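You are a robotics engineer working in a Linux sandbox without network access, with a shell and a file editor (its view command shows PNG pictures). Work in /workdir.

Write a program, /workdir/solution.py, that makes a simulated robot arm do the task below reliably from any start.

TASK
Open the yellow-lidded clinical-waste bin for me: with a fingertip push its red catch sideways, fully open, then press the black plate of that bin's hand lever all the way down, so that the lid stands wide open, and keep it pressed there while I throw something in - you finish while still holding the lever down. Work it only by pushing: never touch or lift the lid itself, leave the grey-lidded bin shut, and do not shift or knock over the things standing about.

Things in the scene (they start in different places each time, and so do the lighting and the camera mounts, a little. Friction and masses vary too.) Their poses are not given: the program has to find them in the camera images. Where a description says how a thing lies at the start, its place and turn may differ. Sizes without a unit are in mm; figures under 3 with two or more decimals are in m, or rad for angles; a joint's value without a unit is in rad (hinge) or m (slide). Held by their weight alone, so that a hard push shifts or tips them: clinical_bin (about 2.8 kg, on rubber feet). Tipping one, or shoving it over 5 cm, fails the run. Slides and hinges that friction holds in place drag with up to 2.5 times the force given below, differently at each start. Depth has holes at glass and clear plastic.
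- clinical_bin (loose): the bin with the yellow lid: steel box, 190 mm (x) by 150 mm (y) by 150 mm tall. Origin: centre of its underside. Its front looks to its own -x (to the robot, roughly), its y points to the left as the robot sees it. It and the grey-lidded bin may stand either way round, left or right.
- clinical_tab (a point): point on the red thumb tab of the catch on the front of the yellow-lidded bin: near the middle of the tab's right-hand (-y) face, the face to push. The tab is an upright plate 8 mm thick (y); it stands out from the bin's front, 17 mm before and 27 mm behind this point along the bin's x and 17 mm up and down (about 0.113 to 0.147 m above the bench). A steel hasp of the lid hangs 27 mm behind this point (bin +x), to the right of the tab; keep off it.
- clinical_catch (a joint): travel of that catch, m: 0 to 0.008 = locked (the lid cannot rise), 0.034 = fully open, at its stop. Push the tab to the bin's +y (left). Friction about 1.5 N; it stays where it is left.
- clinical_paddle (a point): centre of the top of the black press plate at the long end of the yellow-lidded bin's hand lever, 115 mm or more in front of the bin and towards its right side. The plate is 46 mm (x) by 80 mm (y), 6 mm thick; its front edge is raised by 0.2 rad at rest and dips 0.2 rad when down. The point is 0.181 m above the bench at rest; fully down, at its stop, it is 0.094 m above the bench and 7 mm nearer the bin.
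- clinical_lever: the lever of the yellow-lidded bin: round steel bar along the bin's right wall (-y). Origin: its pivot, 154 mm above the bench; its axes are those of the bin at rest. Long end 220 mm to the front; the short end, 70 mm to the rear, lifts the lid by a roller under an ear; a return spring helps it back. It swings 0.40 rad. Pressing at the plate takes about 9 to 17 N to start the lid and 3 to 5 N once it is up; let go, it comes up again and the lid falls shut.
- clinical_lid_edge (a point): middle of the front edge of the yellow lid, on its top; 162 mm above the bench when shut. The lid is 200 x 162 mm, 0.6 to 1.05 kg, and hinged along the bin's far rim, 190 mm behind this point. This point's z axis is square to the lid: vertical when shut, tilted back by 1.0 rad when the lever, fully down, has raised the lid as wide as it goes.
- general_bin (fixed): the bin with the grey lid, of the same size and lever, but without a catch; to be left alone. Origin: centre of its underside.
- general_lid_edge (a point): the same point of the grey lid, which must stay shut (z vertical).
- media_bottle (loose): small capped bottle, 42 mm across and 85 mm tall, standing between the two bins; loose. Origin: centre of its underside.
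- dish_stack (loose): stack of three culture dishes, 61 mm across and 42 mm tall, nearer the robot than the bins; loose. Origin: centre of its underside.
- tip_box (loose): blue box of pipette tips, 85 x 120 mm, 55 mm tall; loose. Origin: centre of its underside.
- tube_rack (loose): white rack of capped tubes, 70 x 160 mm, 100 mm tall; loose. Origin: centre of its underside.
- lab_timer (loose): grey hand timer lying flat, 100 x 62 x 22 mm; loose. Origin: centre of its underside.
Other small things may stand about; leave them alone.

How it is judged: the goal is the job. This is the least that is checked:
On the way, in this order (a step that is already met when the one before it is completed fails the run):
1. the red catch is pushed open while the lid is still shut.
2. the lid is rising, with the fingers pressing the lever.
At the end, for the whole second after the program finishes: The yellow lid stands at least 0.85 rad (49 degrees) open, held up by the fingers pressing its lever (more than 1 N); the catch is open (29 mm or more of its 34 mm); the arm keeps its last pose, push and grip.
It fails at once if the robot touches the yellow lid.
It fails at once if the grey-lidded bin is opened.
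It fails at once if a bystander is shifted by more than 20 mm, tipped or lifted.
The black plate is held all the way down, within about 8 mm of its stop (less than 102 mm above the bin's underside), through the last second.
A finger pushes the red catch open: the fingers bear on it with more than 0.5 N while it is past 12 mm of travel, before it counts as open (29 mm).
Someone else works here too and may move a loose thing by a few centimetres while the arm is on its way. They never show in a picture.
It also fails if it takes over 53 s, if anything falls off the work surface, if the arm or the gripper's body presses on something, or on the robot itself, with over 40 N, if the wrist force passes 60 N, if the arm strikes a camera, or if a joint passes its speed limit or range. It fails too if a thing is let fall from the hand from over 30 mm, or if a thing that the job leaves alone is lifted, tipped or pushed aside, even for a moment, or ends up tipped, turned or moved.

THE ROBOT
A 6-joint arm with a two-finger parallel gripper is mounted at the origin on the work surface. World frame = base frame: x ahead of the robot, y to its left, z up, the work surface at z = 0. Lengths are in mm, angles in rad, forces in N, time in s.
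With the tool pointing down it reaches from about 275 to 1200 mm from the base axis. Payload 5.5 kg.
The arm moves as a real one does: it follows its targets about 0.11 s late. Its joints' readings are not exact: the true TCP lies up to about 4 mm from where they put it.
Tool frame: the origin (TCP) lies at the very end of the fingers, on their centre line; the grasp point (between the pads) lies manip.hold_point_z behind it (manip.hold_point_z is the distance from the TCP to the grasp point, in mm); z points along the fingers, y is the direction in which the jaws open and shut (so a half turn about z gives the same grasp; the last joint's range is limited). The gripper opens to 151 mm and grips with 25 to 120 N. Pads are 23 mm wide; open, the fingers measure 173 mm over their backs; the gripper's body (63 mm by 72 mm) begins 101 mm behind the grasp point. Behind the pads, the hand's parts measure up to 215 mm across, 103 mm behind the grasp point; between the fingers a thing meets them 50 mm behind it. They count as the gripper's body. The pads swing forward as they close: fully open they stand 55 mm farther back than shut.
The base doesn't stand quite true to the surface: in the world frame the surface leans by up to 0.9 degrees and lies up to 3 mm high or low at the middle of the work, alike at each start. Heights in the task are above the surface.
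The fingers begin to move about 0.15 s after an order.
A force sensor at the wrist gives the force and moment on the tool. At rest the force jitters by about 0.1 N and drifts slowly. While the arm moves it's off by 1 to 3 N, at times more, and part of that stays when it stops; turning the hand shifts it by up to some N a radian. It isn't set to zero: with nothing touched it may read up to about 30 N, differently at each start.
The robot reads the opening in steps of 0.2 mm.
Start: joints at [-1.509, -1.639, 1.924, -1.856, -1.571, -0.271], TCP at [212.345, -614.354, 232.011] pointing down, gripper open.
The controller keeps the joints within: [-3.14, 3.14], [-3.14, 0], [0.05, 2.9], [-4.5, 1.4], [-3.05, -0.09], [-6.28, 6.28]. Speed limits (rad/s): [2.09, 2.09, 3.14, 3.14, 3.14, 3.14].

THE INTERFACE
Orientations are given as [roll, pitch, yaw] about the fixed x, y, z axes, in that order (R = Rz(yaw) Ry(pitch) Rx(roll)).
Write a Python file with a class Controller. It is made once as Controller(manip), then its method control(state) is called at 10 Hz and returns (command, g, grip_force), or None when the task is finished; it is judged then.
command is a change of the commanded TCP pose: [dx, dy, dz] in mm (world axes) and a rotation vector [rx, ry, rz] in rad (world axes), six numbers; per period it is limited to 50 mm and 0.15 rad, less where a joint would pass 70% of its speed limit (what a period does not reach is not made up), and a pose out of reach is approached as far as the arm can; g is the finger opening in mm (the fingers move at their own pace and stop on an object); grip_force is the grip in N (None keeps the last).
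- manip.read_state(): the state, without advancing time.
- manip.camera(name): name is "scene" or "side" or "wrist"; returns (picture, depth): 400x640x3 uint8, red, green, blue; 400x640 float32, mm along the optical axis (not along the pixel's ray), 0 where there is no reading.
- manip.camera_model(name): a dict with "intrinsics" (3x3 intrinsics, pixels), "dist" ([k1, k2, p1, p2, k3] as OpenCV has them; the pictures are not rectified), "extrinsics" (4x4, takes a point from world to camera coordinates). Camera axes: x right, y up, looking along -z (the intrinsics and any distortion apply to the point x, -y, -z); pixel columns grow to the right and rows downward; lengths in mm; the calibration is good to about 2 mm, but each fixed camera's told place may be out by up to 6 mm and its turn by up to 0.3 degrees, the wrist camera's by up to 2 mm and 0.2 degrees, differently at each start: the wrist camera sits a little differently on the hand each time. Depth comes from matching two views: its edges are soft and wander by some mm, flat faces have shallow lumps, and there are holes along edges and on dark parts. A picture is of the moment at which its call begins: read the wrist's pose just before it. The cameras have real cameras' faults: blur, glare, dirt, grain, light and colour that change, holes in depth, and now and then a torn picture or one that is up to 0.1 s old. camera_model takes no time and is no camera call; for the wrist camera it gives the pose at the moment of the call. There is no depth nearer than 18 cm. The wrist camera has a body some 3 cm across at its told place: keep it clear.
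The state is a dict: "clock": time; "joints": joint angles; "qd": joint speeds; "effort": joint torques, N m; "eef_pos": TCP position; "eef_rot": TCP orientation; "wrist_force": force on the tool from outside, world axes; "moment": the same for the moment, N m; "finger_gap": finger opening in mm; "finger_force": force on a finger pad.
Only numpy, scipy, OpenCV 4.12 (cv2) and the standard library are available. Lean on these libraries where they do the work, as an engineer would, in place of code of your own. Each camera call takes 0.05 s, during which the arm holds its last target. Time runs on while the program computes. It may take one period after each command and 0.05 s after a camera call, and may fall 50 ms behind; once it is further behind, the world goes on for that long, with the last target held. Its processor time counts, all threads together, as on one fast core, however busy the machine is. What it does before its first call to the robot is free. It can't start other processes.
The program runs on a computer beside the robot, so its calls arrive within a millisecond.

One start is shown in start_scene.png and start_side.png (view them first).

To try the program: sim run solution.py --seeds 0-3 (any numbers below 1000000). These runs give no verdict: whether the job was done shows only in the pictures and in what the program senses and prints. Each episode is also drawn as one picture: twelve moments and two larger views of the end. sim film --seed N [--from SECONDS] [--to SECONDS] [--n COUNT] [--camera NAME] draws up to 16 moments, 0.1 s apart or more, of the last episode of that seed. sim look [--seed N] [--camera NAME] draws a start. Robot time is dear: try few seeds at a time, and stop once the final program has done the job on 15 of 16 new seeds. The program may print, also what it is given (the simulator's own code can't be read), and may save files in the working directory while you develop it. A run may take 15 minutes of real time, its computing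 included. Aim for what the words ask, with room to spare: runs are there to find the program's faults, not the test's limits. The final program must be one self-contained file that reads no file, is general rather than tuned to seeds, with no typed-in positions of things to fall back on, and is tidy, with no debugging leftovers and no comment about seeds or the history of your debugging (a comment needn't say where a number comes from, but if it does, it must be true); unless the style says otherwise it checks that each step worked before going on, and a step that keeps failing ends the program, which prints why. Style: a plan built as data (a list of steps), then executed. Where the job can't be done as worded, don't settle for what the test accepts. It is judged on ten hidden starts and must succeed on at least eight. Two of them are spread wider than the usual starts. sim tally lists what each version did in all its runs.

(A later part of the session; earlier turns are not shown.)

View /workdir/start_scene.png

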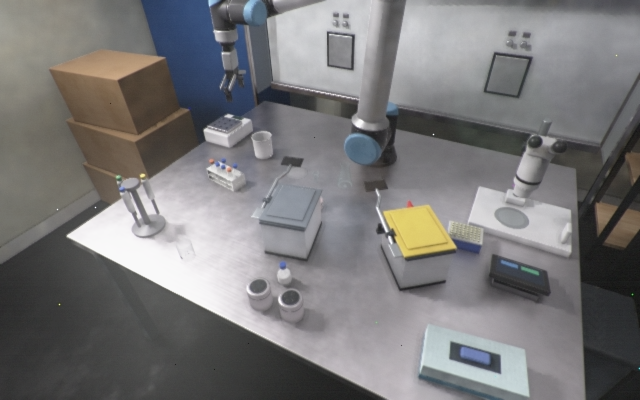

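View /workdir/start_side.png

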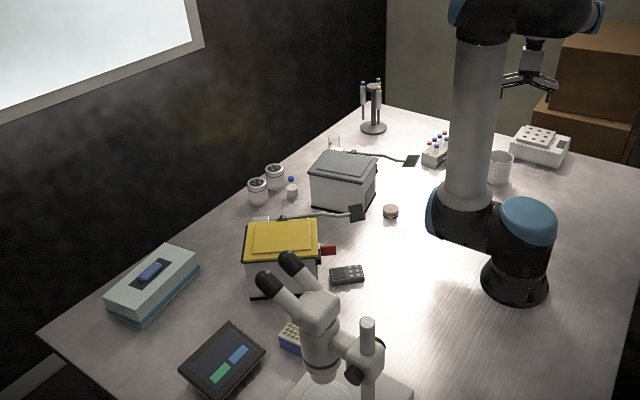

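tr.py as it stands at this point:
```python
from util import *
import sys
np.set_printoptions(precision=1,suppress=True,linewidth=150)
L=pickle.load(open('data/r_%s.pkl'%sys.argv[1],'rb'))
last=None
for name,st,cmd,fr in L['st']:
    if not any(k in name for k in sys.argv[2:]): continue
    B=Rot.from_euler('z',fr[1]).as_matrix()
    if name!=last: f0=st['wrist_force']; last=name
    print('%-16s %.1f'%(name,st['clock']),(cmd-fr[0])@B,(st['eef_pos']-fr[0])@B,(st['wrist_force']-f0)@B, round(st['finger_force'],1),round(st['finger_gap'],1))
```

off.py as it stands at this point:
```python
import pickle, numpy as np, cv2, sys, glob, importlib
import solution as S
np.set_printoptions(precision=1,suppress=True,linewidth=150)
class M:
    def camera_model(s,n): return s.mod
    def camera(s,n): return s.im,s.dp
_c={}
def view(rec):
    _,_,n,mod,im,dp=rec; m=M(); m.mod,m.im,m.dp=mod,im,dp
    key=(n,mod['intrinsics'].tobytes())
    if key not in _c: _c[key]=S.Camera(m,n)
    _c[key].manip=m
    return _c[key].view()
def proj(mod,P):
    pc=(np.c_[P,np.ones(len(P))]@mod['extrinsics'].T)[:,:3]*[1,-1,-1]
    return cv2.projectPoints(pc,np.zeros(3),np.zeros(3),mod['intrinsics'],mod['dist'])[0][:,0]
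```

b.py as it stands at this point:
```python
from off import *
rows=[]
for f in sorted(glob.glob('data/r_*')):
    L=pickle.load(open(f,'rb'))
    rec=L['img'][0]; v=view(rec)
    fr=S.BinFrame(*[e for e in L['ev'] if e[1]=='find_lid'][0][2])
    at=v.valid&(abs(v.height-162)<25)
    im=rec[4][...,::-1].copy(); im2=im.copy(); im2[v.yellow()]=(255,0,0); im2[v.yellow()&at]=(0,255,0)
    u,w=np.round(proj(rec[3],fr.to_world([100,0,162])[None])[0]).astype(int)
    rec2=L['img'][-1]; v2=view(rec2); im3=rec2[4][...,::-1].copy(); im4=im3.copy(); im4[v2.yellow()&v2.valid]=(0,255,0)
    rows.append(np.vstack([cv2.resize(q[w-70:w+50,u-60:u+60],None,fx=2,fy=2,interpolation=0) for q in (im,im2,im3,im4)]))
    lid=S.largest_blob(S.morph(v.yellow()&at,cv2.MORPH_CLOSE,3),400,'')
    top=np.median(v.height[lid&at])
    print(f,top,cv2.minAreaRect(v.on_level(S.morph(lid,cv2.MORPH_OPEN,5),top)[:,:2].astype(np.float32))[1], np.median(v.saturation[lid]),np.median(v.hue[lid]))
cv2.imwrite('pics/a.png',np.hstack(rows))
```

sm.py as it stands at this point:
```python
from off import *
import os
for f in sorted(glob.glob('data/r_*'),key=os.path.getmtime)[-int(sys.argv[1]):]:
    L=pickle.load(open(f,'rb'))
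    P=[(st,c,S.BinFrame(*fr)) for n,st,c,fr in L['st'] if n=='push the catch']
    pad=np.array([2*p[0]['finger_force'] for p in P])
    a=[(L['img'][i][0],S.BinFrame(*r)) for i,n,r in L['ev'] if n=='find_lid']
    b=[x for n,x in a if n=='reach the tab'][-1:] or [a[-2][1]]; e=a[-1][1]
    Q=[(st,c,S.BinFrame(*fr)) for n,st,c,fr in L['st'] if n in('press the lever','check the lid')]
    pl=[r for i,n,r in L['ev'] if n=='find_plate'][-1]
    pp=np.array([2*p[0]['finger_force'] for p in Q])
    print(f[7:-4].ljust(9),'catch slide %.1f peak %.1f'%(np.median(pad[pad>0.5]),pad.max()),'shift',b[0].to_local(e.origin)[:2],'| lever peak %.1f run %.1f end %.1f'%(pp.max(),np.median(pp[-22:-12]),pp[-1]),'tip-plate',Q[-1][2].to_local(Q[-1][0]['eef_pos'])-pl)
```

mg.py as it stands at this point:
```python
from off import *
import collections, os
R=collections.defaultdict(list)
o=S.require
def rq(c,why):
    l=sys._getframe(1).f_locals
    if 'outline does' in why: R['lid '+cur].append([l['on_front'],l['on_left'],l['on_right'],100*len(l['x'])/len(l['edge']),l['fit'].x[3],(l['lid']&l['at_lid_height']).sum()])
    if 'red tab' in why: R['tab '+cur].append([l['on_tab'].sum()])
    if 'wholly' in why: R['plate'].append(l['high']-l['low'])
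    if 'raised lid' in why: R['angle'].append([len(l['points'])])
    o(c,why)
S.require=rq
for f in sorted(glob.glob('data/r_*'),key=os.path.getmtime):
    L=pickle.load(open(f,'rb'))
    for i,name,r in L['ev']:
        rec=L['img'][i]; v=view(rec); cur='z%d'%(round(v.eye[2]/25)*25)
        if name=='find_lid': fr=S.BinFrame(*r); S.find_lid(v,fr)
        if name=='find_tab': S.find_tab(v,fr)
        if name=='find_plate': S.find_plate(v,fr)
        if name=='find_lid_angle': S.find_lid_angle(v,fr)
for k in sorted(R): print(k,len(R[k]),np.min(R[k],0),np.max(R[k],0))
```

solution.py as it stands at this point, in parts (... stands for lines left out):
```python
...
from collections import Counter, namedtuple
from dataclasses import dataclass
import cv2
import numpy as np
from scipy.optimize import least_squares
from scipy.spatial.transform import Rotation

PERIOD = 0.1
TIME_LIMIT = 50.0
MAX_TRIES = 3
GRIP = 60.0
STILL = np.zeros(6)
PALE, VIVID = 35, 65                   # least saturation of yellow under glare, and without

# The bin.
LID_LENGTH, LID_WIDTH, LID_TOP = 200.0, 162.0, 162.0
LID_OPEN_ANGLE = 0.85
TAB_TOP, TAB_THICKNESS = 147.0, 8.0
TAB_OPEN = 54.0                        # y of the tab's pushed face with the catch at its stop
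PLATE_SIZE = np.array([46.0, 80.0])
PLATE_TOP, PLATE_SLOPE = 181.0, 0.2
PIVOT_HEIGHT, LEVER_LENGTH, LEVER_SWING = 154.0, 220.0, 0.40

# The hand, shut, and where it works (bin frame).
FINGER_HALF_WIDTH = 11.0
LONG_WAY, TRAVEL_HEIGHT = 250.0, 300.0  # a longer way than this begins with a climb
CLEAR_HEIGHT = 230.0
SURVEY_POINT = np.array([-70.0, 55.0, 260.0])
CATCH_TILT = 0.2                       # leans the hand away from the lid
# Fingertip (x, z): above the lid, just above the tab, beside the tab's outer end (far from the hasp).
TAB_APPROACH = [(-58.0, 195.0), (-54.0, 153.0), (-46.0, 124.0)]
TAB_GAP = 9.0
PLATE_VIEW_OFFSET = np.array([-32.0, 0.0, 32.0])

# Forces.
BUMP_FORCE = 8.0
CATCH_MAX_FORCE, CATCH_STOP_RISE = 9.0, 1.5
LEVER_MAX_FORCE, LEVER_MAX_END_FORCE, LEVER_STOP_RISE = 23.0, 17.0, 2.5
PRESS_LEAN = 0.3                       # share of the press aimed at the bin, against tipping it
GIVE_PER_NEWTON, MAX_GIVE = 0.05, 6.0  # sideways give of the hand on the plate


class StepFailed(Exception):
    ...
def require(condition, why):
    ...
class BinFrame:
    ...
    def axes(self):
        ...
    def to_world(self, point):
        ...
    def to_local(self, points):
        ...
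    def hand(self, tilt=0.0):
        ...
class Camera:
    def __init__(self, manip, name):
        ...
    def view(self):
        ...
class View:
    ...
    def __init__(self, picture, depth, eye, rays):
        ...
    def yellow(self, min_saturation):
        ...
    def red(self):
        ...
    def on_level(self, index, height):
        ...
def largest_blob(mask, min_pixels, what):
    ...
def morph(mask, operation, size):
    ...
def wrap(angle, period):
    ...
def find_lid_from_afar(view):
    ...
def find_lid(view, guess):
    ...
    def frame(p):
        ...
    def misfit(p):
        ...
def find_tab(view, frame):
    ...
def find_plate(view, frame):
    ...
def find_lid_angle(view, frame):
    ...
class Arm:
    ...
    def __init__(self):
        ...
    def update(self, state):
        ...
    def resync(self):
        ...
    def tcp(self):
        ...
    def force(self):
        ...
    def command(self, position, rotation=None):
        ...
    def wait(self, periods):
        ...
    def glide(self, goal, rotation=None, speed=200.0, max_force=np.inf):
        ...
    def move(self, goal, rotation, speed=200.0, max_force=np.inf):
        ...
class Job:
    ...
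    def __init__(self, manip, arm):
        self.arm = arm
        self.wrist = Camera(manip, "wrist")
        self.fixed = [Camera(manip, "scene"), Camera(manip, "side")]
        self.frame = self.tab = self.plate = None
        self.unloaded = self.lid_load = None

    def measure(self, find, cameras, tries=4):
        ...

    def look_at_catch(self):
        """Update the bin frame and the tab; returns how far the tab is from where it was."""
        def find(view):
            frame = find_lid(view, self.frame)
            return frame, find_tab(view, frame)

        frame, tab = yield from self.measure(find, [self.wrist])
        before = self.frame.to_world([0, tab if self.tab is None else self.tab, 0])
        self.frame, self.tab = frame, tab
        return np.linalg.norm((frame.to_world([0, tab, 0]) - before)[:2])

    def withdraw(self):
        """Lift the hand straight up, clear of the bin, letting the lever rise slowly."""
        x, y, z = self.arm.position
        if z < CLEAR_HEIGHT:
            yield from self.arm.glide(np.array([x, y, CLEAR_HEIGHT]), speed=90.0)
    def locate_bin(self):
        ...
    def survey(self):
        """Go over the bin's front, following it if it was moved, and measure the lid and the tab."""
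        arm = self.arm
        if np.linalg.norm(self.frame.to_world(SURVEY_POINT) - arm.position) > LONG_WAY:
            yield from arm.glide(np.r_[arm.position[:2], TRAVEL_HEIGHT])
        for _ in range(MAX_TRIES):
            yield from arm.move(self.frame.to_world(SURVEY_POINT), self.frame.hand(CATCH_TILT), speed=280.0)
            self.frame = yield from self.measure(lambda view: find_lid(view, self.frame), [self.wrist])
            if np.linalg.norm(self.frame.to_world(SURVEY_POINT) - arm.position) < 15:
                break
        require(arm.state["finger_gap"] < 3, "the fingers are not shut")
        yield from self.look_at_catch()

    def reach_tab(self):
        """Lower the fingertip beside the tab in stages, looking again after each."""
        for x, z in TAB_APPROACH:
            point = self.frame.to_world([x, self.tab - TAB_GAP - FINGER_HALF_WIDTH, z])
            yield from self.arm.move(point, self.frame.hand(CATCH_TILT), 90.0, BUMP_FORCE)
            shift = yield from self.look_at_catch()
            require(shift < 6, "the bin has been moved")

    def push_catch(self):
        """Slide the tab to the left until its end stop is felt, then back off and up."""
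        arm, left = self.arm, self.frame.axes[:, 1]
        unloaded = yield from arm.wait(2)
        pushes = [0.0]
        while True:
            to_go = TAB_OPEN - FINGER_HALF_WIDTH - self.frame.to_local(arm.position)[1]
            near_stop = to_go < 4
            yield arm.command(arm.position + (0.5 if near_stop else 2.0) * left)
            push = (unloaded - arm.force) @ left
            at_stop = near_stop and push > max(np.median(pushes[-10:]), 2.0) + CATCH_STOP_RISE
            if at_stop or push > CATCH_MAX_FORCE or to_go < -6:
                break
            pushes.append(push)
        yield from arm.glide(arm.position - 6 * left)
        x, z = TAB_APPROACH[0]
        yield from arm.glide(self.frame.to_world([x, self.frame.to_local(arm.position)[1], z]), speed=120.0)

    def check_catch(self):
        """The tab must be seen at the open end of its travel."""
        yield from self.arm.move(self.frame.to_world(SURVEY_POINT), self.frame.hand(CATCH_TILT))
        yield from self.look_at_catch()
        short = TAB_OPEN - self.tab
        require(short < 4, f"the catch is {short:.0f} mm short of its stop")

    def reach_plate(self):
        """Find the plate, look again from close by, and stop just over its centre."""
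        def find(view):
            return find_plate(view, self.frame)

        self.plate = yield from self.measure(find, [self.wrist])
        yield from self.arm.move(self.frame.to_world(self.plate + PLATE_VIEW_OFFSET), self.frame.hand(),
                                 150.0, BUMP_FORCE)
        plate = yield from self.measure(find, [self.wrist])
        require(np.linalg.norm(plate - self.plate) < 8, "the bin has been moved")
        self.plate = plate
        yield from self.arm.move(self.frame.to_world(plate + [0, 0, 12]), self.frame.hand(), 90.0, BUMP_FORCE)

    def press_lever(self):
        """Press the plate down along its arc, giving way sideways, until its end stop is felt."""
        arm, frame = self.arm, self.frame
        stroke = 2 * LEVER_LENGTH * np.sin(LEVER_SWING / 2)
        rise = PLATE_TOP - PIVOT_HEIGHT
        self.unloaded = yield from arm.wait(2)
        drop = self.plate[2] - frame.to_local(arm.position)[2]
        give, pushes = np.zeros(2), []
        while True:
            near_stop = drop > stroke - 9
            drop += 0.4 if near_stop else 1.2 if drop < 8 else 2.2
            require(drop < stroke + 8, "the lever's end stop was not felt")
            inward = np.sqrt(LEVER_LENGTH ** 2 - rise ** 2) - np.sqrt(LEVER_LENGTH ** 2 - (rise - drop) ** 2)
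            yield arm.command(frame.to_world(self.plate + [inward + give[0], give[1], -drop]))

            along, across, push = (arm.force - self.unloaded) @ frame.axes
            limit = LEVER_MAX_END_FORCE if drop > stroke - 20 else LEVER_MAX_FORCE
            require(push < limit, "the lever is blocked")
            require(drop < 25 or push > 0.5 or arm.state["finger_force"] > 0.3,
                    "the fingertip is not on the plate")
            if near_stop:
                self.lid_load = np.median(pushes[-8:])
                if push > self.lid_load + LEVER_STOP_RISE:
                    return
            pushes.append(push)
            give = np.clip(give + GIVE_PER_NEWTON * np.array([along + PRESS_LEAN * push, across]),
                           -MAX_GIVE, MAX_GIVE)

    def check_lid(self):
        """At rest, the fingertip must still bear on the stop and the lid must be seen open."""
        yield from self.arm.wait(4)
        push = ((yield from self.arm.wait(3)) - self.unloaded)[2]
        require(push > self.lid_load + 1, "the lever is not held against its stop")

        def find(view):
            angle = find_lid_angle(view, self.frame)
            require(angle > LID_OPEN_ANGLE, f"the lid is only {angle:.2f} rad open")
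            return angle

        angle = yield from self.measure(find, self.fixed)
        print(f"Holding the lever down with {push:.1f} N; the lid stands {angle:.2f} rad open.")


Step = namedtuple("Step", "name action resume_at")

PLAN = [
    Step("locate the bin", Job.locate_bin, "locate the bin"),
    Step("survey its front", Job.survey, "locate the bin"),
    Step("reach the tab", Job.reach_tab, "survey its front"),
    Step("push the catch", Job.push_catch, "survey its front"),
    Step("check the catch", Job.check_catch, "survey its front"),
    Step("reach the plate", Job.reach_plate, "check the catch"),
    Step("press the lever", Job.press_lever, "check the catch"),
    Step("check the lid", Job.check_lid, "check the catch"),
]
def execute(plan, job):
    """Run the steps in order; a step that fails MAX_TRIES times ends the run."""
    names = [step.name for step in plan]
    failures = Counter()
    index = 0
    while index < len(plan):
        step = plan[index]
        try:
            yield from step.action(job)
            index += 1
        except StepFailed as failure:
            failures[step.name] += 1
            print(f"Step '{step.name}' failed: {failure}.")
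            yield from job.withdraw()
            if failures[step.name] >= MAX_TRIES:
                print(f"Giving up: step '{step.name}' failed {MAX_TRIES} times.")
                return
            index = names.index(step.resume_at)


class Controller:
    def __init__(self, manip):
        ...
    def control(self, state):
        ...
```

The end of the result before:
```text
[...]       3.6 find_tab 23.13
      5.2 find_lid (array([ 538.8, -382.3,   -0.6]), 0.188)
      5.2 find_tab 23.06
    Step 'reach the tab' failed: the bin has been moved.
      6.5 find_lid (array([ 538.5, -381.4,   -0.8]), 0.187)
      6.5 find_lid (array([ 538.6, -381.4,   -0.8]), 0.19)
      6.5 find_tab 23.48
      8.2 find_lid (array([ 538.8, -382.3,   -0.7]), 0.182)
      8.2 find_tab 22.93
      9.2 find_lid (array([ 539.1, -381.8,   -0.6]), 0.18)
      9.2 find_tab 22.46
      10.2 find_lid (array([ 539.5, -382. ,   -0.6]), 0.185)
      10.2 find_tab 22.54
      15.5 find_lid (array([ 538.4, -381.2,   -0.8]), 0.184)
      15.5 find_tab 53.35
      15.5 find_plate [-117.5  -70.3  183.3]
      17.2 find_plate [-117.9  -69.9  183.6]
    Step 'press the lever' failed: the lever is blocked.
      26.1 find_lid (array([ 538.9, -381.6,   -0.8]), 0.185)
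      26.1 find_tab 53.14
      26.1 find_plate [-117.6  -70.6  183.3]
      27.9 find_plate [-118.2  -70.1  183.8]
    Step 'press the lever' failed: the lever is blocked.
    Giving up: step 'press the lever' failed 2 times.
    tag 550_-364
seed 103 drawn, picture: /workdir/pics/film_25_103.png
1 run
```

```bash
cd /workdir; python3 tr.py 550_-364 press | awk '$4>22.4 && $4<24.3'; cat > b.py <<'E'
from off import *
L=pickle.load(open('data/r_550_-364.pkl','rb'))
rows=[]
for i,name,r in L['ev']:
    if name=='find_lid': fr=S.BinFrame(*r)
    if name in('find_plate',) or i in (1,):
        v=view(L['img'][i]); P=fr.to_local(v.points); x,y,z=np.moveaxis(P,-1,0)
        m=v.valid&(z>85)&(z<112)&(x>-150)&(x<-15)&(y>-190)&(y<-5)
        m=S.morph(m,cv2.MORPH_OPEN,5)
        n,lab=cv2.connectedComponents(m.astype(np.uint8))
        print(L['img'][i][1],[np.median(P[lab==k],0) for k in range(1,n)])
        zz=cv2.applyColorMap(np.clip(z/200*255,0,255).astype(np.uint8),cv2.COLORMAP_TURBO); zz[~v.valid]=0
        rows.append(np.hstack([L['img'][i][4][...,::-1],zz]))
cv2.imwrite('pics/a.png',np.vstack(rows[:3]))
E
python3 b.py
```

View /workdir/pics/a.png

```text
press the lever  22.6 [-117.3  -68.5  120.2] [-118.   -69.2  125.6] [-2.2 -1.1  8.5] 4.1 0.0
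press the lever  22.6 [-116.9  -68.5  118. ] [-117.7  -69.2  123.4] [-2.5 -0.9  8.3] 3.9 0.0
press the lever  22.8 [-116.5  -68.5  115.8] [-117.4  -69.2  121.1] [-2.1 -0.7  7.4] 3.7 0.0
press the lever  22.9 [-116.1  -68.5  113.6] [-117.   -69.2  118.9] [-2.6 -0.8  6.9] 3.6 0.0
press the lever  22.9 [-115.7  -68.6  111.4] [-116.6  -69.2  116.6] [-2.4 -1.   7. ] 3.4 0.0
press the lever  23.1 [-115.2  -68.6  109.2] [-116.2  -69.1  114.4] [-2.2 -0.2  6.9] 3.3 0.0
press the lever  23.1 [-114.8  -68.6  107. ] [-115.8  -69.1  112.2] [-2.2 -0.3  6. ] 3.2 0.0
press the lever  23.2 [-114.3  -68.6  104.8] [-115.3  -69.1  110. ] [-2.1 -0.7  5.7] 3.0 0.0
press the lever  23.4 [-114.3  -68.6  106.3] [-114.9  -69.5  108.2] [-8.8  7.5 28.8] 14.8 0.0
press the lever  23.4 [-114.3  -68.6  110.3] [-114.4  -70.1  107.8] [-11.4  11.2  39.2] 20.1 0.0
press the lever  23.6 [-114.3  -68.6  116.5] [-114.5  -69.9  108.5] [-6.9  1.5 13.6] 7.2 0.0
press the lever  23.6 [-114.3  -68.6  124.5] [-114.5  -69.1  110.9] [-3.1 -2.   2.3] 1.6 -0.0
press the lever  23.8 [-114.3  -68.6  134.1] [-114.5  -68.9  116.6] [-3.7 -0.8  2.3] 1.8 -0.0
press the lever  23.9 [-114.3  -68.6  144.7] [-114.6  -68.9  124.3] [-5.  -0.3  3.9] 2.1 -0.0
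press the lever  23.9 [-114.3  -68.6  156.1] [-114.7  -68.9  133.8] [-5.4 -0.2  5. ] 2.7 0.0
press the lever  24.1 [-114.3  -68.6  167.8] [-114.7  -69.   144.4] [-6.9 -0.7  6.8] 3.3 0.0
press the lever  24.1 [-114.3  -68.6  179.6] [-114.7  -69.2  155.7] [-6.6  0.2  9.3] 4.2 0.0
press the lever  24.2 [-114.3  -68.6  190.9] [-114.5  -69.3  167.6] [-3.6  1.1 10.8] 5.2 0.0
3.6 [array([-62.8, -53.7,  99.6]), array([-68.8, -80.9,  97.5]), array([ -79.3, -122.7,   99.5]), array([ -88.4, -156.7,   99.3]), array([-95.4, -45.7, 100.1]), array([-109. , -113.1,   99.9])]
15.5 [array([-58.4, -37. ,  99.9]), array([-66.1, -71.8,  99.5]), array([ -76.2, -109.6,  100.4]), array([ -82.4, -140.2,   99. ]), array([-90.8, -28.9, 100.2]), array([-108.6, -105.1,  101.5])]
17.2 [array([-59.1, -38.4, 100. ]), array([-67.8, -77. , 100.7]), array([ -74.9, -106.8,  100.2]), array([ -83.5, -141.9,  100.1]), array([-90.8, -30.6, 100.8]), array([-100.9,  -99.1,  100.7])]
26.15 [array([-59.3, -37.4,  99.7]), array([-66.3, -71.8,  99.6]), array([ -74.6, -108.7,  100.4]), array([ -82.4, -141.9,   99.6]), array([-92. , -29.5, 100.4]), array([-106.9, -105.6,  101.9])]
27.85 [array([-59.5, -38.1, 100.2]), array([-68.7, -77. , 100.9]), array([ -75.7, -108. ,  100.3]), array([ -82.8, -142.3,  100. ]), array([-91.4, -30.4, 100.6]), array([-101.7,  -99.9,  101.1])]
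```

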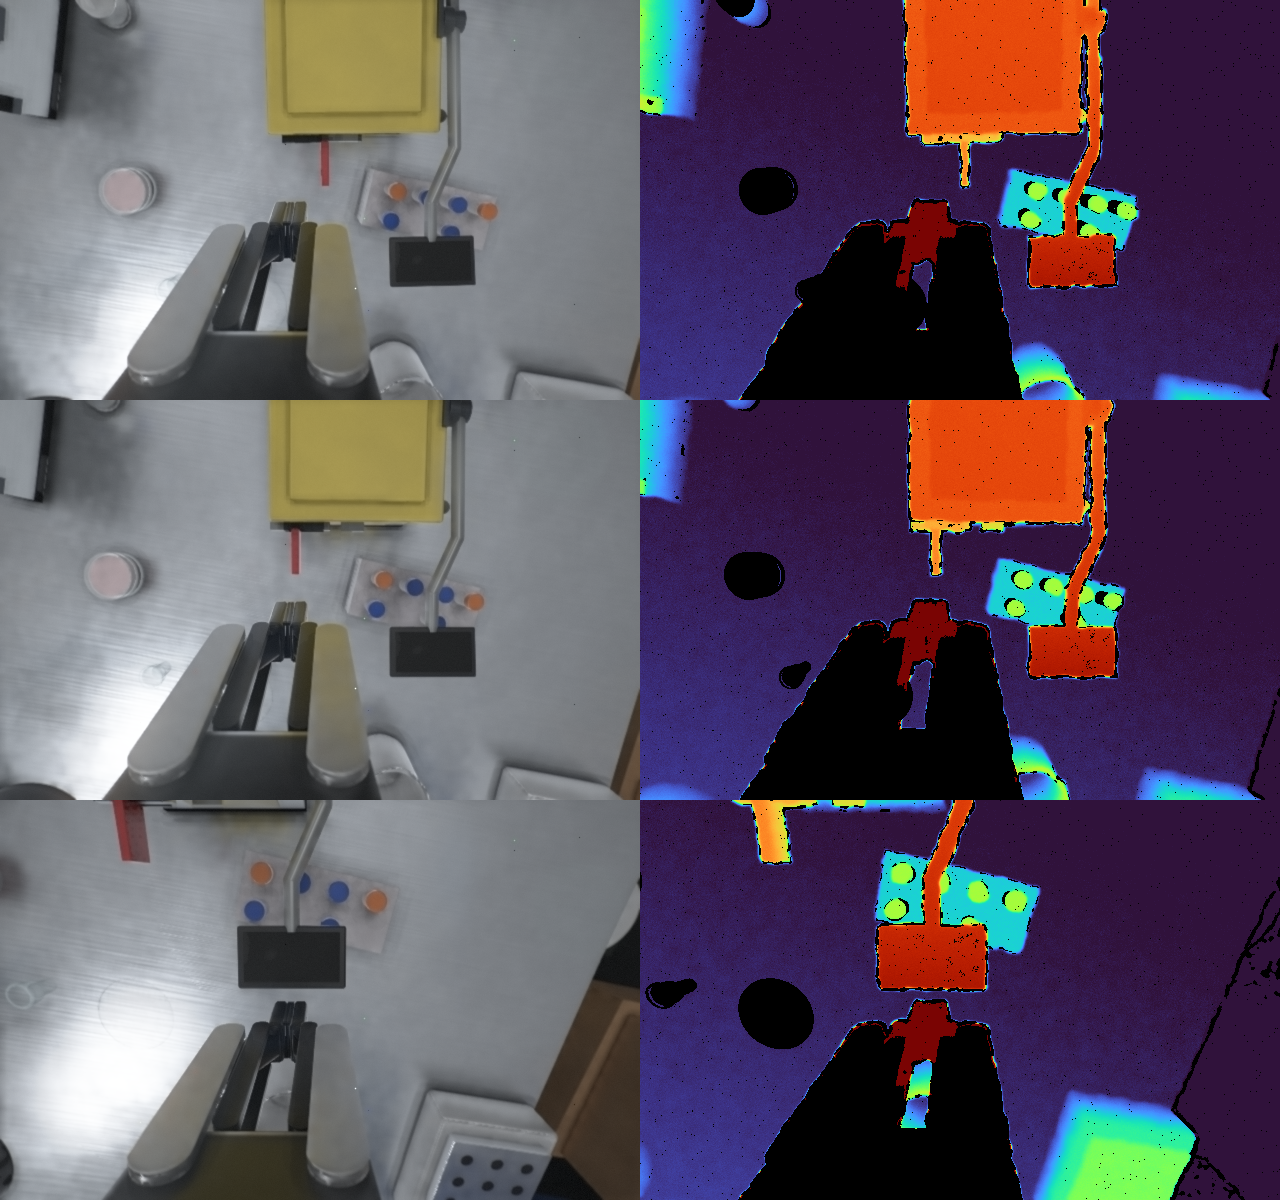

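```bash
cd /workdir; python3 - <<'E'
s=open('solution.py').read()
def rep(a,b):
    global s
    assert s.count(a)==1,a
    s=s.replace(a,b)
def between(a,b,new):
    global s
    i=s.index(a); j=s.index(b,i); s=s[:i]+new+s[j:]
rep('''        """Press the plate down along its arc, giving way sideways, until its end stop is felt."""
''','''        """Press the plate down along its arc, giving way sideways, until its end stop is felt.

        The last part is slow, so that the stop, or a thing standing under the lever, is met softly.
        """
''')
rep("near_stop = drop > stroke - 9\n","near_stop = drop > stroke - 19\n")
rep('''            limit = LEVER_MAX_END_FORCE if drop > stroke - 20 else LEVER_MAX_FORCE
            require(push < limit, "the lever is blocked")
''','''            require(push < (LEVER_MAX_END_FORCE if near_stop else LEVER_MAX_FORCE), "the lever is blocked")
''')
rep('''LEVER_STOP_RISE:
                    return
''','''LEVER_STOP_RISE:
                    break
''')
rep('''                           -MAX_GIVE, MAX_GIVE)
''','''                           -MAX_GIVE, MAX_GIVE)
        require(drop > stroke - 6,
                f"something under the lever holds it about {stroke - drop:.0f} mm short of its stop")
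        self.drop = drop
''')
rep("self.unloaded = self.lid_load = None","self.unloaded = self.lid_load = self.drop = None")
rep('''print(f"Holding the lever down with {push:.1f} N; the lid stands {angle:.2f} rad open.")''',
'''print(f"Holding the plate {self.drop:.0f} mm down with {push:.1f} N; the lid is {angle:.2f} rad open.")''')
rep("MAX_TRIES = 3\n","")
rep("for _ in range(MAX_TRIES):","for _ in range(3):")
between('Step = namedtuple','    names = [','''Step = namedtuple("Step", "name action tries resume_at")

PLAN = [
    Step("locate the bin", Job.locate_bin, 3, "locate the bin"),
    Step("survey its front", Job.survey, 3, "locate the bin"),
    Step("reach the tab", Job.reach_tab, 3, "survey its front"),
    Step("push the catch", Job.push_catch, 3, "survey its front"),
    Step("check the catch", Job.check_catch, 3, "survey its front"),
    Step("reach the plate", Job.reach_plate, 3, "check the catch"),
    Step("press the lever", Job.press_lever, 2, "check the catch"),
    Step("check the lid", Job.check_lid, 2, "check the catch"),
]


def execute(plan, job):
    """Run the steps in order; a step that uses up its tries ends the run."""
''')
rep(">= MAX_TRIES:",">= step.tries:")
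rep("{MAX_TRIES}","{step.tries}")
open('solution.py','w').write(s)
E
grep -n MAX_TRIES solution.py; sim run solution.py --seeds 103; sim film --seed 105 --from 7.1 --to 8.6 --n 16 --camera wrist;  sim film --seed 102 --from 6.2 --to 7.7 --n 16 --camera wrist
```

```text
seed 103: ran (39.1 s, 0.05 s of it while the program computed)
  peaks (forces smoothed over 0.04 s; joint_speed as a share of its limit): {'wrist_N': 15.01, 'joint_speed': 0.18}; upsets: ['clinical_bin was moved 18 mm at 4.9 s']
  printed:
    Step 'reach the tab' failed: the bin has been moved.
    Step 'press the lever' failed: something under the lever holds it about 11 mm short of its stop.
    Step 'press the lever' failed: something under the lever holds it about 11 mm short of its stop.
    Giving up: step 'press the lever' failed 2 times.
seed 103 drawn, picture: /workdir/pics/film_26_103.png
1 run
picture: /workdir/pics/part_3_105.png
picture: /workdir/pics/part_4_102.png
```

View /workdir/pics/part_3_105.png

View /workdir/pics/part_4_102.png

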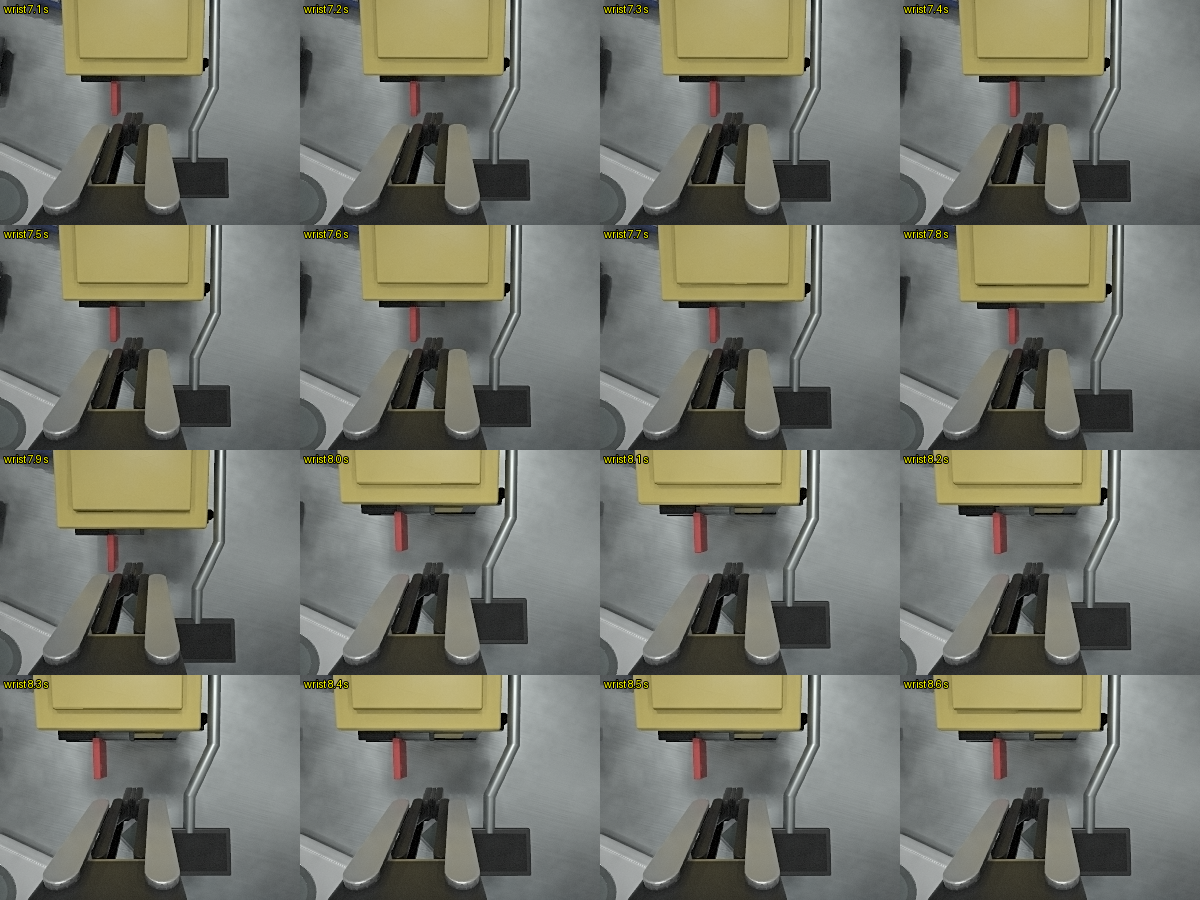

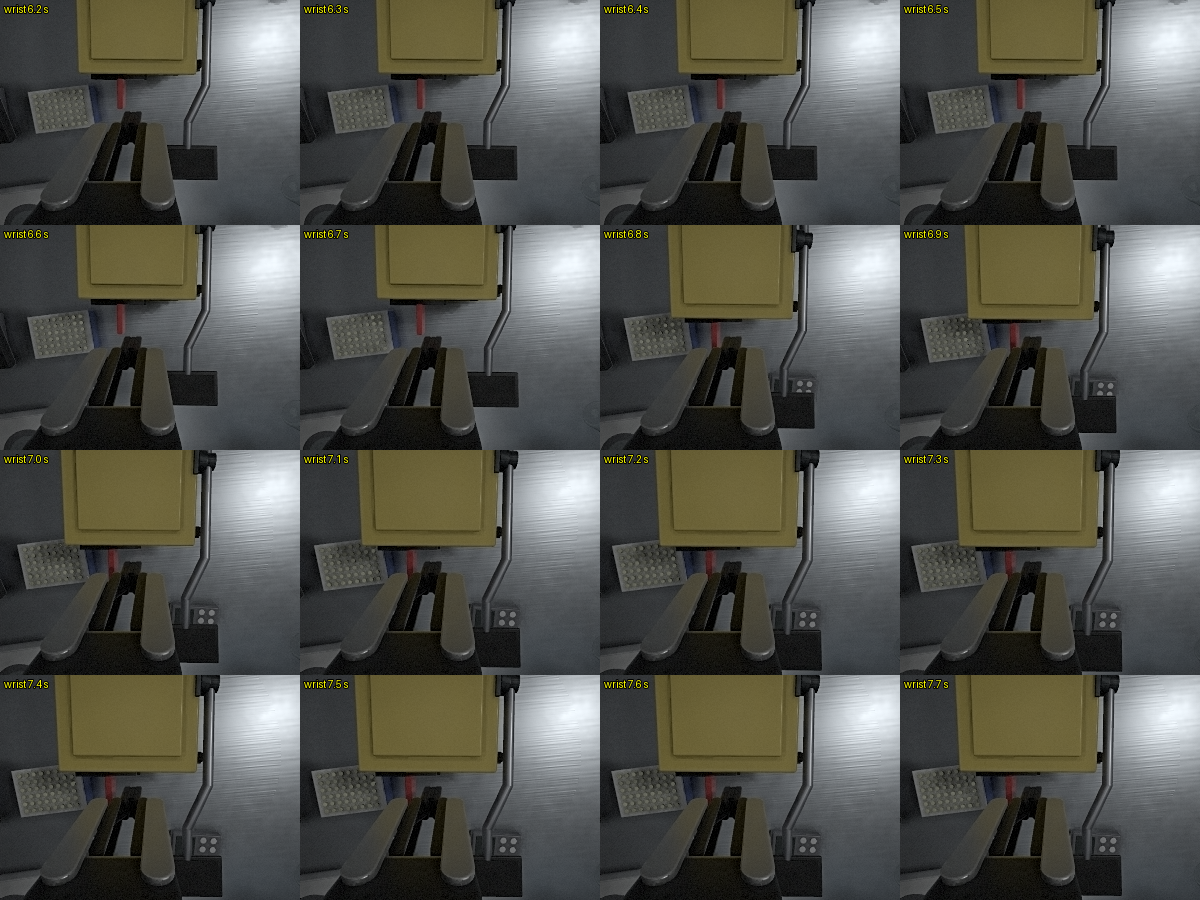

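```bash
cd /workdir; sim run solution.py --seeds 200-207 | grep -v 'drawn\|printed'
```

```text
seed 200: ran (27.06 s, 0.06 s of it while the program computed)
  peaks (forces smoothed over 0.04 s; joint_speed as a share of its limit): {'wrist_N': 14.1, 'joint_speed': 0.54}
    Holding the plate 87 mm down with 10.3 N; the lid is 0.99 rad open.
seed 201: ran (26.66 s, 0.06 s of it while the program computed)
  peaks (forces smoothed over 0.04 s; joint_speed as a share of its limit): {'wrist_N': 15.16, 'joint_speed': 0.41}
    Holding the plate 88 mm down with 10.3 N; the lid is 1.00 rad open.
seed 202: ran (26.96 s, 0.06 s of it while the program computed)
  peaks (forces smoothed over 0.04 s; joint_speed as a share of its limit): {'wrist_N': 13.9, 'joint_speed': 0.51}
    Holding the plate 88 mm down with 10.1 N; the lid is 1.00 rad open.
seed 203: ran (26.61 s, 0.06 s of it while the program computed)
  peaks (forces smoothed over 0.04 s; joint_speed as a share of its limit): {'wrist_N': 12.79, 'joint_speed': 0.48}
    Holding the plate 86 mm down with 10.2 N; the lid is 1.00 rad open.
seed 204: ran (27.25 s, 0.05 s of it while the program computed)
  peaks (forces smoothed over 0.04 s; joint_speed as a share of its limit): {'wrist_N': 14.52, 'joint_speed': 0.54}
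    Holding the plate 88 mm down with 10.6 N; the lid is 1.00 rad open.
seed 205: ran (31.56 s, 0.06 s of it while the program computed)
  peaks (forces smoothed over 0.04 s; joint_speed as a share of its limit): {'wrist_N': 18.82, 'joint_speed': 0.62}; upsets: ['clinical_bin was moved 21 mm at 7.0 s']
    Step 'reach the tab' failed: the bin has been moved.
    Holding the plate 89 mm down with 10.7 N; the lid is 1.00 rad open.
seed 206: ran (26.75 s, 0.05 s of it while the program computed)
  peaks (forces smoothed over 0.04 s; joint_speed as a share of its limit): {'wrist_N': 17.51, 'joint_speed': 0.45}
    Holding the plate 88 mm down with 10.7 N; the lid is 0.98 rad open.
seed 207: ran (29.52 s, 0.07 s of it while the program computed)
  peaks (forces smoothed over 0.04 s; joint_speed as a share of its limit): {'wrist_N': 15.03, 'joint_speed': 0.6}; upsets: ['clinical_bin was moved 16 mm at 5.5 s']
    Step 'reach the tab' failed: the bin has been moved.
    Holding the plate 87 mm down with 10.3 N; the lid is 1.02 rad open.
8 run
```

```bash
cd /workdir; sim run solution.py --seeds 208-215 | grep -v 'drawn\|printed'; sim tally; python3 - <<'E'
import cv2,glob,numpy as np
fs=[sorted(glob.glob('pics/film_*_%d.png'%s))[-1] for s in range(200,216)]
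I=[cv2.imread(f) for f in fs]
def grid(T): return np.vstack([np.hstack(T[i:i+4]) for i in range(0,16,4)])
cv2.imwrite('pics/ends_side.png',grid([cv2.resize(i[675:,600:],(440,330)) for i in I]))
cv2.imwrite('pics/ends_wrist.png',grid([cv2.resize(i[675:,:600],(400,300)) for i in I]))
cv2.imwrite('pics/ends_diff.png',np.vstack([np.hstack([np.hstack([i[:225,:300],i[450:675,900:]]) for i in I[k:k+3]+[I[0]*0]*(3-len(I[k:k+3]))]) for k in range(0,16,3)]))
E
```

```text
seed 208: ran (28.91 s, 0.06 s of it while the program computed)
  peaks (forces smoothed over 0.04 s; joint_speed as a share of its limit): {'wrist_N': 15.95, 'joint_speed': 0.56}
    Holding the plate 89 mm down with 9.5 N; the lid is 0.99 rad open.
seed 209: ran (25.96 s, 0.06 s of it while the program computed)
  peaks (forces smoothed over 0.04 s; joint_speed as a share of its limit): {'wrist_N': 17.69, 'joint_speed': 0.28}
    Holding the plate 88 mm down with 10.4 N; the lid is 0.98 rad open.
seed 210: stopped at 6.13 s: the force at the wrist passed 60 N (6.13 s, 0.05 s of it while the program computed)
  peaks (forces smoothed over 0.04 s; joint_speed as a share of its limit): {'wrist_N': 65.17, 'joint_speed': 0.26}; upsets: ['clinical_bin was moved 23 mm at 6.1 s']
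    Step 'reach the tab' failed: the hand bumped into something.
seed 211: ran (32.61 s, 0.06 s of it while the program computed)
  peaks (forces smoothed over 0.04 s; joint_speed as a share of its limit): {'wrist_N': 16.36, 'joint_speed': 0.45}; upsets: ['clinical_bin was moved 22 mm at 7.2 s']
    Step 'reach the tab' failed: the bin has been moved.
    Holding the plate 88 mm down with 10.5 N; the lid is 1.01 rad open.
seed 212: ran (26.85 s, 0.05 s of it while the program computed)
  peaks (forces smoothed over 0.04 s; joint_speed as a share of its limit): {'wrist_N': 17.59, 'joint_speed': 0.19}
    Holding the plate 90 mm down with 10.0 N; the lid is 1.01 rad open.
seed 213: ran (26.96 s, 0.06 s of it while the program computed)
  peaks (forces smoothed over 0.04 s; joint_speed as a share of its limit): {'wrist_N': 18.79, 'joint_speed': 0.34}
    Holding the plate 90 mm down with 11.4 N; the lid is 0.99 rad open.
seed 214: ran (31.66 s, 0.06 s of it while the program computed)
  peaks (forces smoothed over 0.04 s; joint_speed as a share of its limit): {'wrist_N': 17.07, 'joint_speed': 0.53}; upsets: ['clinical_bin was moved 24 mm at 6.5 s']
    Step 'reach the tab' failed: the bin has been moved.
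    Holding the plate 88 mm down with 9.5 N; the lid is 1.01 rad open.
seed 215: ran (30.5 s, 0.05 s of it while the program computed)
  peaks (forces smoothed over 0.04 s; joint_speed as a share of its limit): {'wrist_N': 13.72, 'joint_speed': 0.5}; upsets: ['clinical_bin was moved 25 mm at 5.7 s']
    Step 'reach the tab' failed: the bin has been moved.
    Holding the plate 88 mm down with 10.0 N; the lid is 1.00 rad open.
8 run
version 1, probe0.py: 1 runs, on seeds 1; peak wrist force 0 N, highest fall 0 mm, largest shift of a thing to be left alone 0 mm
version 2, probe1.py: 2 runs, on seeds 1-2; peak wrist force 3 N, highest fall 0 mm, largest shift of a thing to be left alone 0 mm
version 3, dev.py: 2 runs, on seeds 0-1; peak wrist force 20 N, highest fall 0 mm, largest shift of a thing to be left alone 0 mm
version 4, dev.py: 4 runs, on seeds 2-5; peak wrist force 18 N, highest fall 0 mm, largest shift of a thing to be left alone 0 mm
version 5, dev.py: 6 runs, on seeds 6-11; peak wrist force 17 N, highest fall 0 mm, largest shift of a thing to be left alone 0 mm
version 6, dev2.py: 1 runs, on seeds 12; peak wrist force 12 N, highest fall 0 mm, largest shift of a thing to be left alone 0 mm
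version 7, solution.py: 8 runs, on seeds 100-107; peak wrist force 42 N, highest fall 0 mm, largest shift of a thing to be left alone 3 mm
version 8, dev.py: 1 runs, on seeds 103; peak wrist force 42 N, highest fall 0 mm, largest shift of a thing to be left alone 2 mm
version 9, solution.py as it stands: 17 runs, on seeds 103,200-215; peak wrist force 65 N, highest fall 0 mm, largest shift of a thing to be left alone 0 mm
```

```bash
cd /workdir; sim film --seed 210 --from 5.4 --to 6.13 --n 8 --camera wrist
```

View /workdir/pics/film_28_210.png

```text
picture: /workdir/pics/part_5_210.png
```

```text
The path /workdir/pics/film_28_210.png does not exist. Please provide a valid path.
```

View /workdir/pics/part_5_210.png

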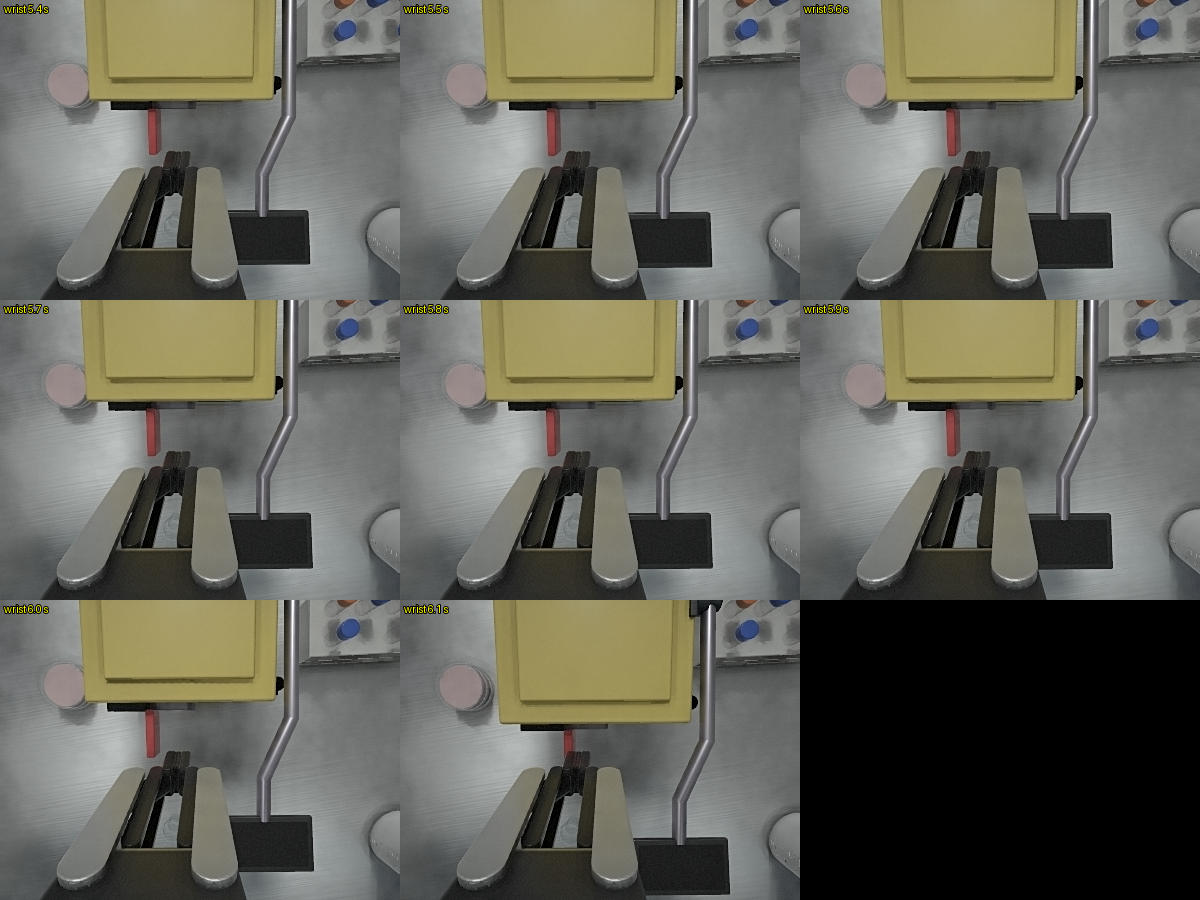

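```bash
cd /workdir; cp solution.py v9.py; python3 - <<'E'
s=open('solution.py').read()
def rep(a,b):
    global s
    assert s.count(a)==1,a
    s=s.replace(a,b)
def between(a,b,new):
    global s
    i=s.index(a); j=s.index(b,i); s=s[:i]+new+s[j:]
between("SURVEY_POINT = ","PLATE_VIEW_OFFSET",'''SURVEY_POINT, SURVEY_TILT = np.array([-70.0, 55.0, 260.0]), 0.2
# The fingertip goes down between the tab and the lever and pushes the tab's outer end. That
# leaves about 30 mm to the hasp, the tab and the lever, in case someone moves the bin meanwhile.
PUSH_X, PUSH_HEIGHT, PUSH_TILT = -46.0, 129.0, 0.1
ABOVE_LID = 195.0
TAB_GAP = 32.0
''')
s=s.replace("self.frame.to_world(SURVEY_POINT), self.frame.hand(CATCH_TILT)","self.frame.to_world(SURVEY_POINT), self.frame.hand(SURVEY_TILT)")
rep("CATCH_MAX_FORCE, CATCH_STOP_RISE = 9.0, 1.5","CATCH_MAX_FORCE, CATCH_MAX_PAD_FORCE, CATCH_STOP_RISE = 9.0, 2.5, 1.5")
between("        for x, z in TAB_APPROACH:","            shift = yield",'''        for z in (ABOVE_LID, PUSH_HEIGHT):
            point = self.frame.to_world([PUSH_X, self.tab - TAB_GAP - FINGER_HALF_WIDTH, z])
            yield from self.arm.move(point, self.frame.hand(PUSH_TILT), 80.0, BUMP_FORCE)
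''')
rep('''            if at_stop or push > CATCH_MAX_FORCE or to_go < -6:
''','''            too_hard = push > CATCH_MAX_FORCE or arm.state["finger_force"] > CATCH_MAX_PAD_FORCE
            if at_stop or too_hard or to_go < -6:
''')
between("        x, z = TAB_APPROACH[0]","    def check_catch",'''        yield from arm.glide(arm.position + [0, 0, ABOVE_LID - PUSH_HEIGHT], speed=120.0)

''')
open('solution.py','w').write(s)
E
grep -n "CATCH_TILT\|TAB_APPROACH" solution.py; cat solution.py devtail.py > dev.py; sim run dev.py --seeds 210 | grep -v 'find_lid (';  sim run dev.py --seeds 105 | grep -v 'find_lid ('; python3 sm.py 2
```

```text
seed 210: ran (32.4 s, 0.05 s of it while the program computed)
  peaks (forces smoothed over 0.04 s; joint_speed as a share of its limit): {'wrist_N': 13.78, 'joint_speed': 0.3}; upsets: ['clinical_bin was moved 23 mm at 5.8 s']
  printed:
      0.1 find_lid_from_afar (array([ 475.7, -209.5,    0.9]), -0.16)
      3.1 find_tab 26.96
      5.0 find_tab 23.42
      6.5 find_tab 23.5
    Step 'reach the tab' failed: the bin has been moved.
      8.7 find_tab 26.08
      10.6 find_tab 23.53
      12.1 find_tab 23.31
      18.4 find_tab 54.14
      18.4 find_plate [-117.2  -70.5  183.4]
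      20.1 find_plate [-118.3  -69.8  184.1]
      31.1 find_lid_angle 1.01
    Holding the plate 88 mm down with 9.8 N; the lid is 1.01 rad open.
    tag 475_-209
seed 210 drawn, picture: /workdir/pics/film_43_210.png
1 run
seed 105: ran (34.6 s, 0.05 s of it while the program computed)
  peaks (forces smoothed over 0.04 s; joint_speed as a share of its limit): {'wrist_N': 15.45, 'joint_speed': 0.6}; upsets: ['clinical_bin was moved 29 mm at 7.8 s']
  printed:
      0.1 find_lid_from_afar (array([546.4, 323.7,   7.5]), 0.242)
      4.8 find_tab 22.17
      6.8 find_tab 20.94
      8.2 find_tab 19.57
    Step 'reach the tab' failed: the bin has been moved.
      10.5 find_tab 22.13
      12.4 find_tab 21.86
      13.8 find_tab 20.2
      20.6 find_tab 53.4
      20.6 find_plate [-118.5  -68.6  183.2]
      22.3 find_plate [-119.1  -68.1  182.8]
      33.2 find_lid_angle 1.0
    Holding the plate 88 mm down with 10.5 N; the lid is 1.00 rad open.
    tag 546_323
seed 105 drawn, picture: /workdir/pics/film_44_105.png
1 run
475_-209  catch slide 2.4 peak 6.4 shift [-0.2  0.1] | lever peak 12.0 run 5.0 end 10.4 tip-plate [  5.8   0.2 -87.5]
546_323   catch slide 3.2 peak 6.2 shift [ 0.3 -0.6] | lever peak 13.8 run 5.2 end 11.4 tip-plate [  5.7   0.6 -87.6]
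```

```bash
cd /workdir; python3 - <<'E'
s=open('solution.py').read()
def rep(a,b):
    global s
    assert s.count(a)==1,a
    s=s.replace(a,b)
rep("returns how far the tab is from where it was.","returns how far the bin's front is from where it was.")
rep('''        frame, tab = yield from self.measure(find, [self.wrist])
        before = self.frame.to_world([0, tab if self.tab is None else self.tab, 0])
        self.frame, self.tab = frame, tab
        return np.linalg.norm((frame.to_world([0, tab, 0]) - before)[:2])
''','''        before = self.frame.origin
        self.frame, self.tab = yield from self.measure(find, [self.wrist])
        return np.linalg.norm((self.frame.origin - before)[:2])
''')
open('solution.py','w').write(s)
E
sed -i 's/key=os.path.getmtime):/key=os.path.getmtime)[-2:]:/' mg.py; python3 mg.py; sim run solution.py --seeds 300-307 | grep -v 'drawn\|printed'
```

```text
angle 2 [1214] [2895]
lid z350 2 [  284.    141.    140.     97.8   160.  34930. ] [  292.    171.    158.    100.    160.4 43290. ]
lid z375 2 [  292.     91.     92.    100.    160.4 20255. ] [  299.    142.    141.    100.    160.7 34716. ]
lid z425 4 [  218.    131.    123.     97.4   159.5 31700. ] [  222.    139.    127.     98.6   160.1 31831. ]
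lid z500 10 [  170.    112.    108.    100.    158.4 20332. ] [  177.    122.    121.    100.    159.3 22300. ]
plate 4 [44.5 76.4] [45.6 78.4]
tab z350 2 [343] [840]
tab z375 2 [857] [976]
tab z425 4 [449] [462]
tab z500 6 [189] [222]
seed 300: ran (32.91 s, 0.06 s of it while the program computed)
  peaks (forces smoothed over 0.04 s; joint_speed as a share of its limit): {'wrist_N': 13.56, 'joint_speed': 0.37}; upsets: ['clinical_bin was moved 15 mm at 6.1 s']
    Step 'reach the tab' failed: the bin has been moved.
    Holding the plate 88 mm down with 9.8 N; the lid is 1.00 rad open.
seed 301: ran (30.96 s, 0.06 s of it while the program computed)
  peaks (forces smoothed over 0.04 s; joint_speed as a share of its limit): {'wrist_N': 13.68, 'joint_speed': 0.25}; upsets: ['clinical_bin was moved 23 mm at 5.5 s']
    Step 'reach the tab' failed: the bin has been moved.
    Holding the plate 88 mm down with 10.8 N; the lid is 0.99 rad open.
seed 302: ran (31.16 s, 0.06 s of it while the program computed)
  peaks (forces smoothed over 0.04 s; joint_speed as a share of its limit): {'wrist_N': 12.42, 'joint_speed': 0.32}; upsets: ['clinical_bin was moved 35 mm at 5.4 s']
    Step 'reach the tab' failed: the bin has been moved.
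    Holding the plate 88 mm down with 9.3 N; the lid is 0.99 rad open.
seed 303: ran (26.61 s, 0.06 s of it while the program computed)
  peaks (forces smoothed over 0.04 s; joint_speed as a share of its limit): {'wrist_N': 14.04, 'joint_speed': 0.25}
    Holding the plate 88 mm down with 9.4 N; the lid is 0.99 rad open.
seed 304: ran (28.11 s, 0.06 s of it while the program computed)
  peaks (forces smoothed over 0.04 s; joint_speed as a share of its limit): {'wrist_N': 13.38, 'joint_speed': 0.6}
    Holding the plate 87 mm down with 10.8 N; the lid is 1.01 rad open.
seed 305: ran (31.3 s, 0.05 s of it while the program computed)
  peaks (forces smoothed over 0.04 s; joint_speed as a share of its limit): {'wrist_N': 15.8, 'joint_speed': 0.32}; upsets: ['clinical_bin was moved 32 mm at 5.2 s']
    Step 'reach the tab' failed: the bin has been moved.
    Holding the plate 87 mm down with 11.3 N; the lid is 0.99 rad open.
seed 306: ran (30.65 s, 0.05 s of it while the program computed)
  peaks (forces smoothed over 0.04 s; joint_speed as a share of its limit): {'wrist_N': 13.11, 'joint_speed': 0.33}; upsets: ['clinical_bin was moved 31 mm at 4.2 s']
    Step 'reach the tab' failed: the bin has been moved.
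    Holding the plate 88 mm down with 10.9 N; the lid is 1.01 rad open.
seed 307: ran (28.62 s, 0.07 s of it while the program computed)
  peaks (forces smoothed over 0.04 s; joint_speed as a share of its limit): {'wrist_N': 15.77, 'joint_speed': 0.51}
    Holding the plate 87 mm down with 9.6 N; the lid is 0.99 rad open.
8 run
```

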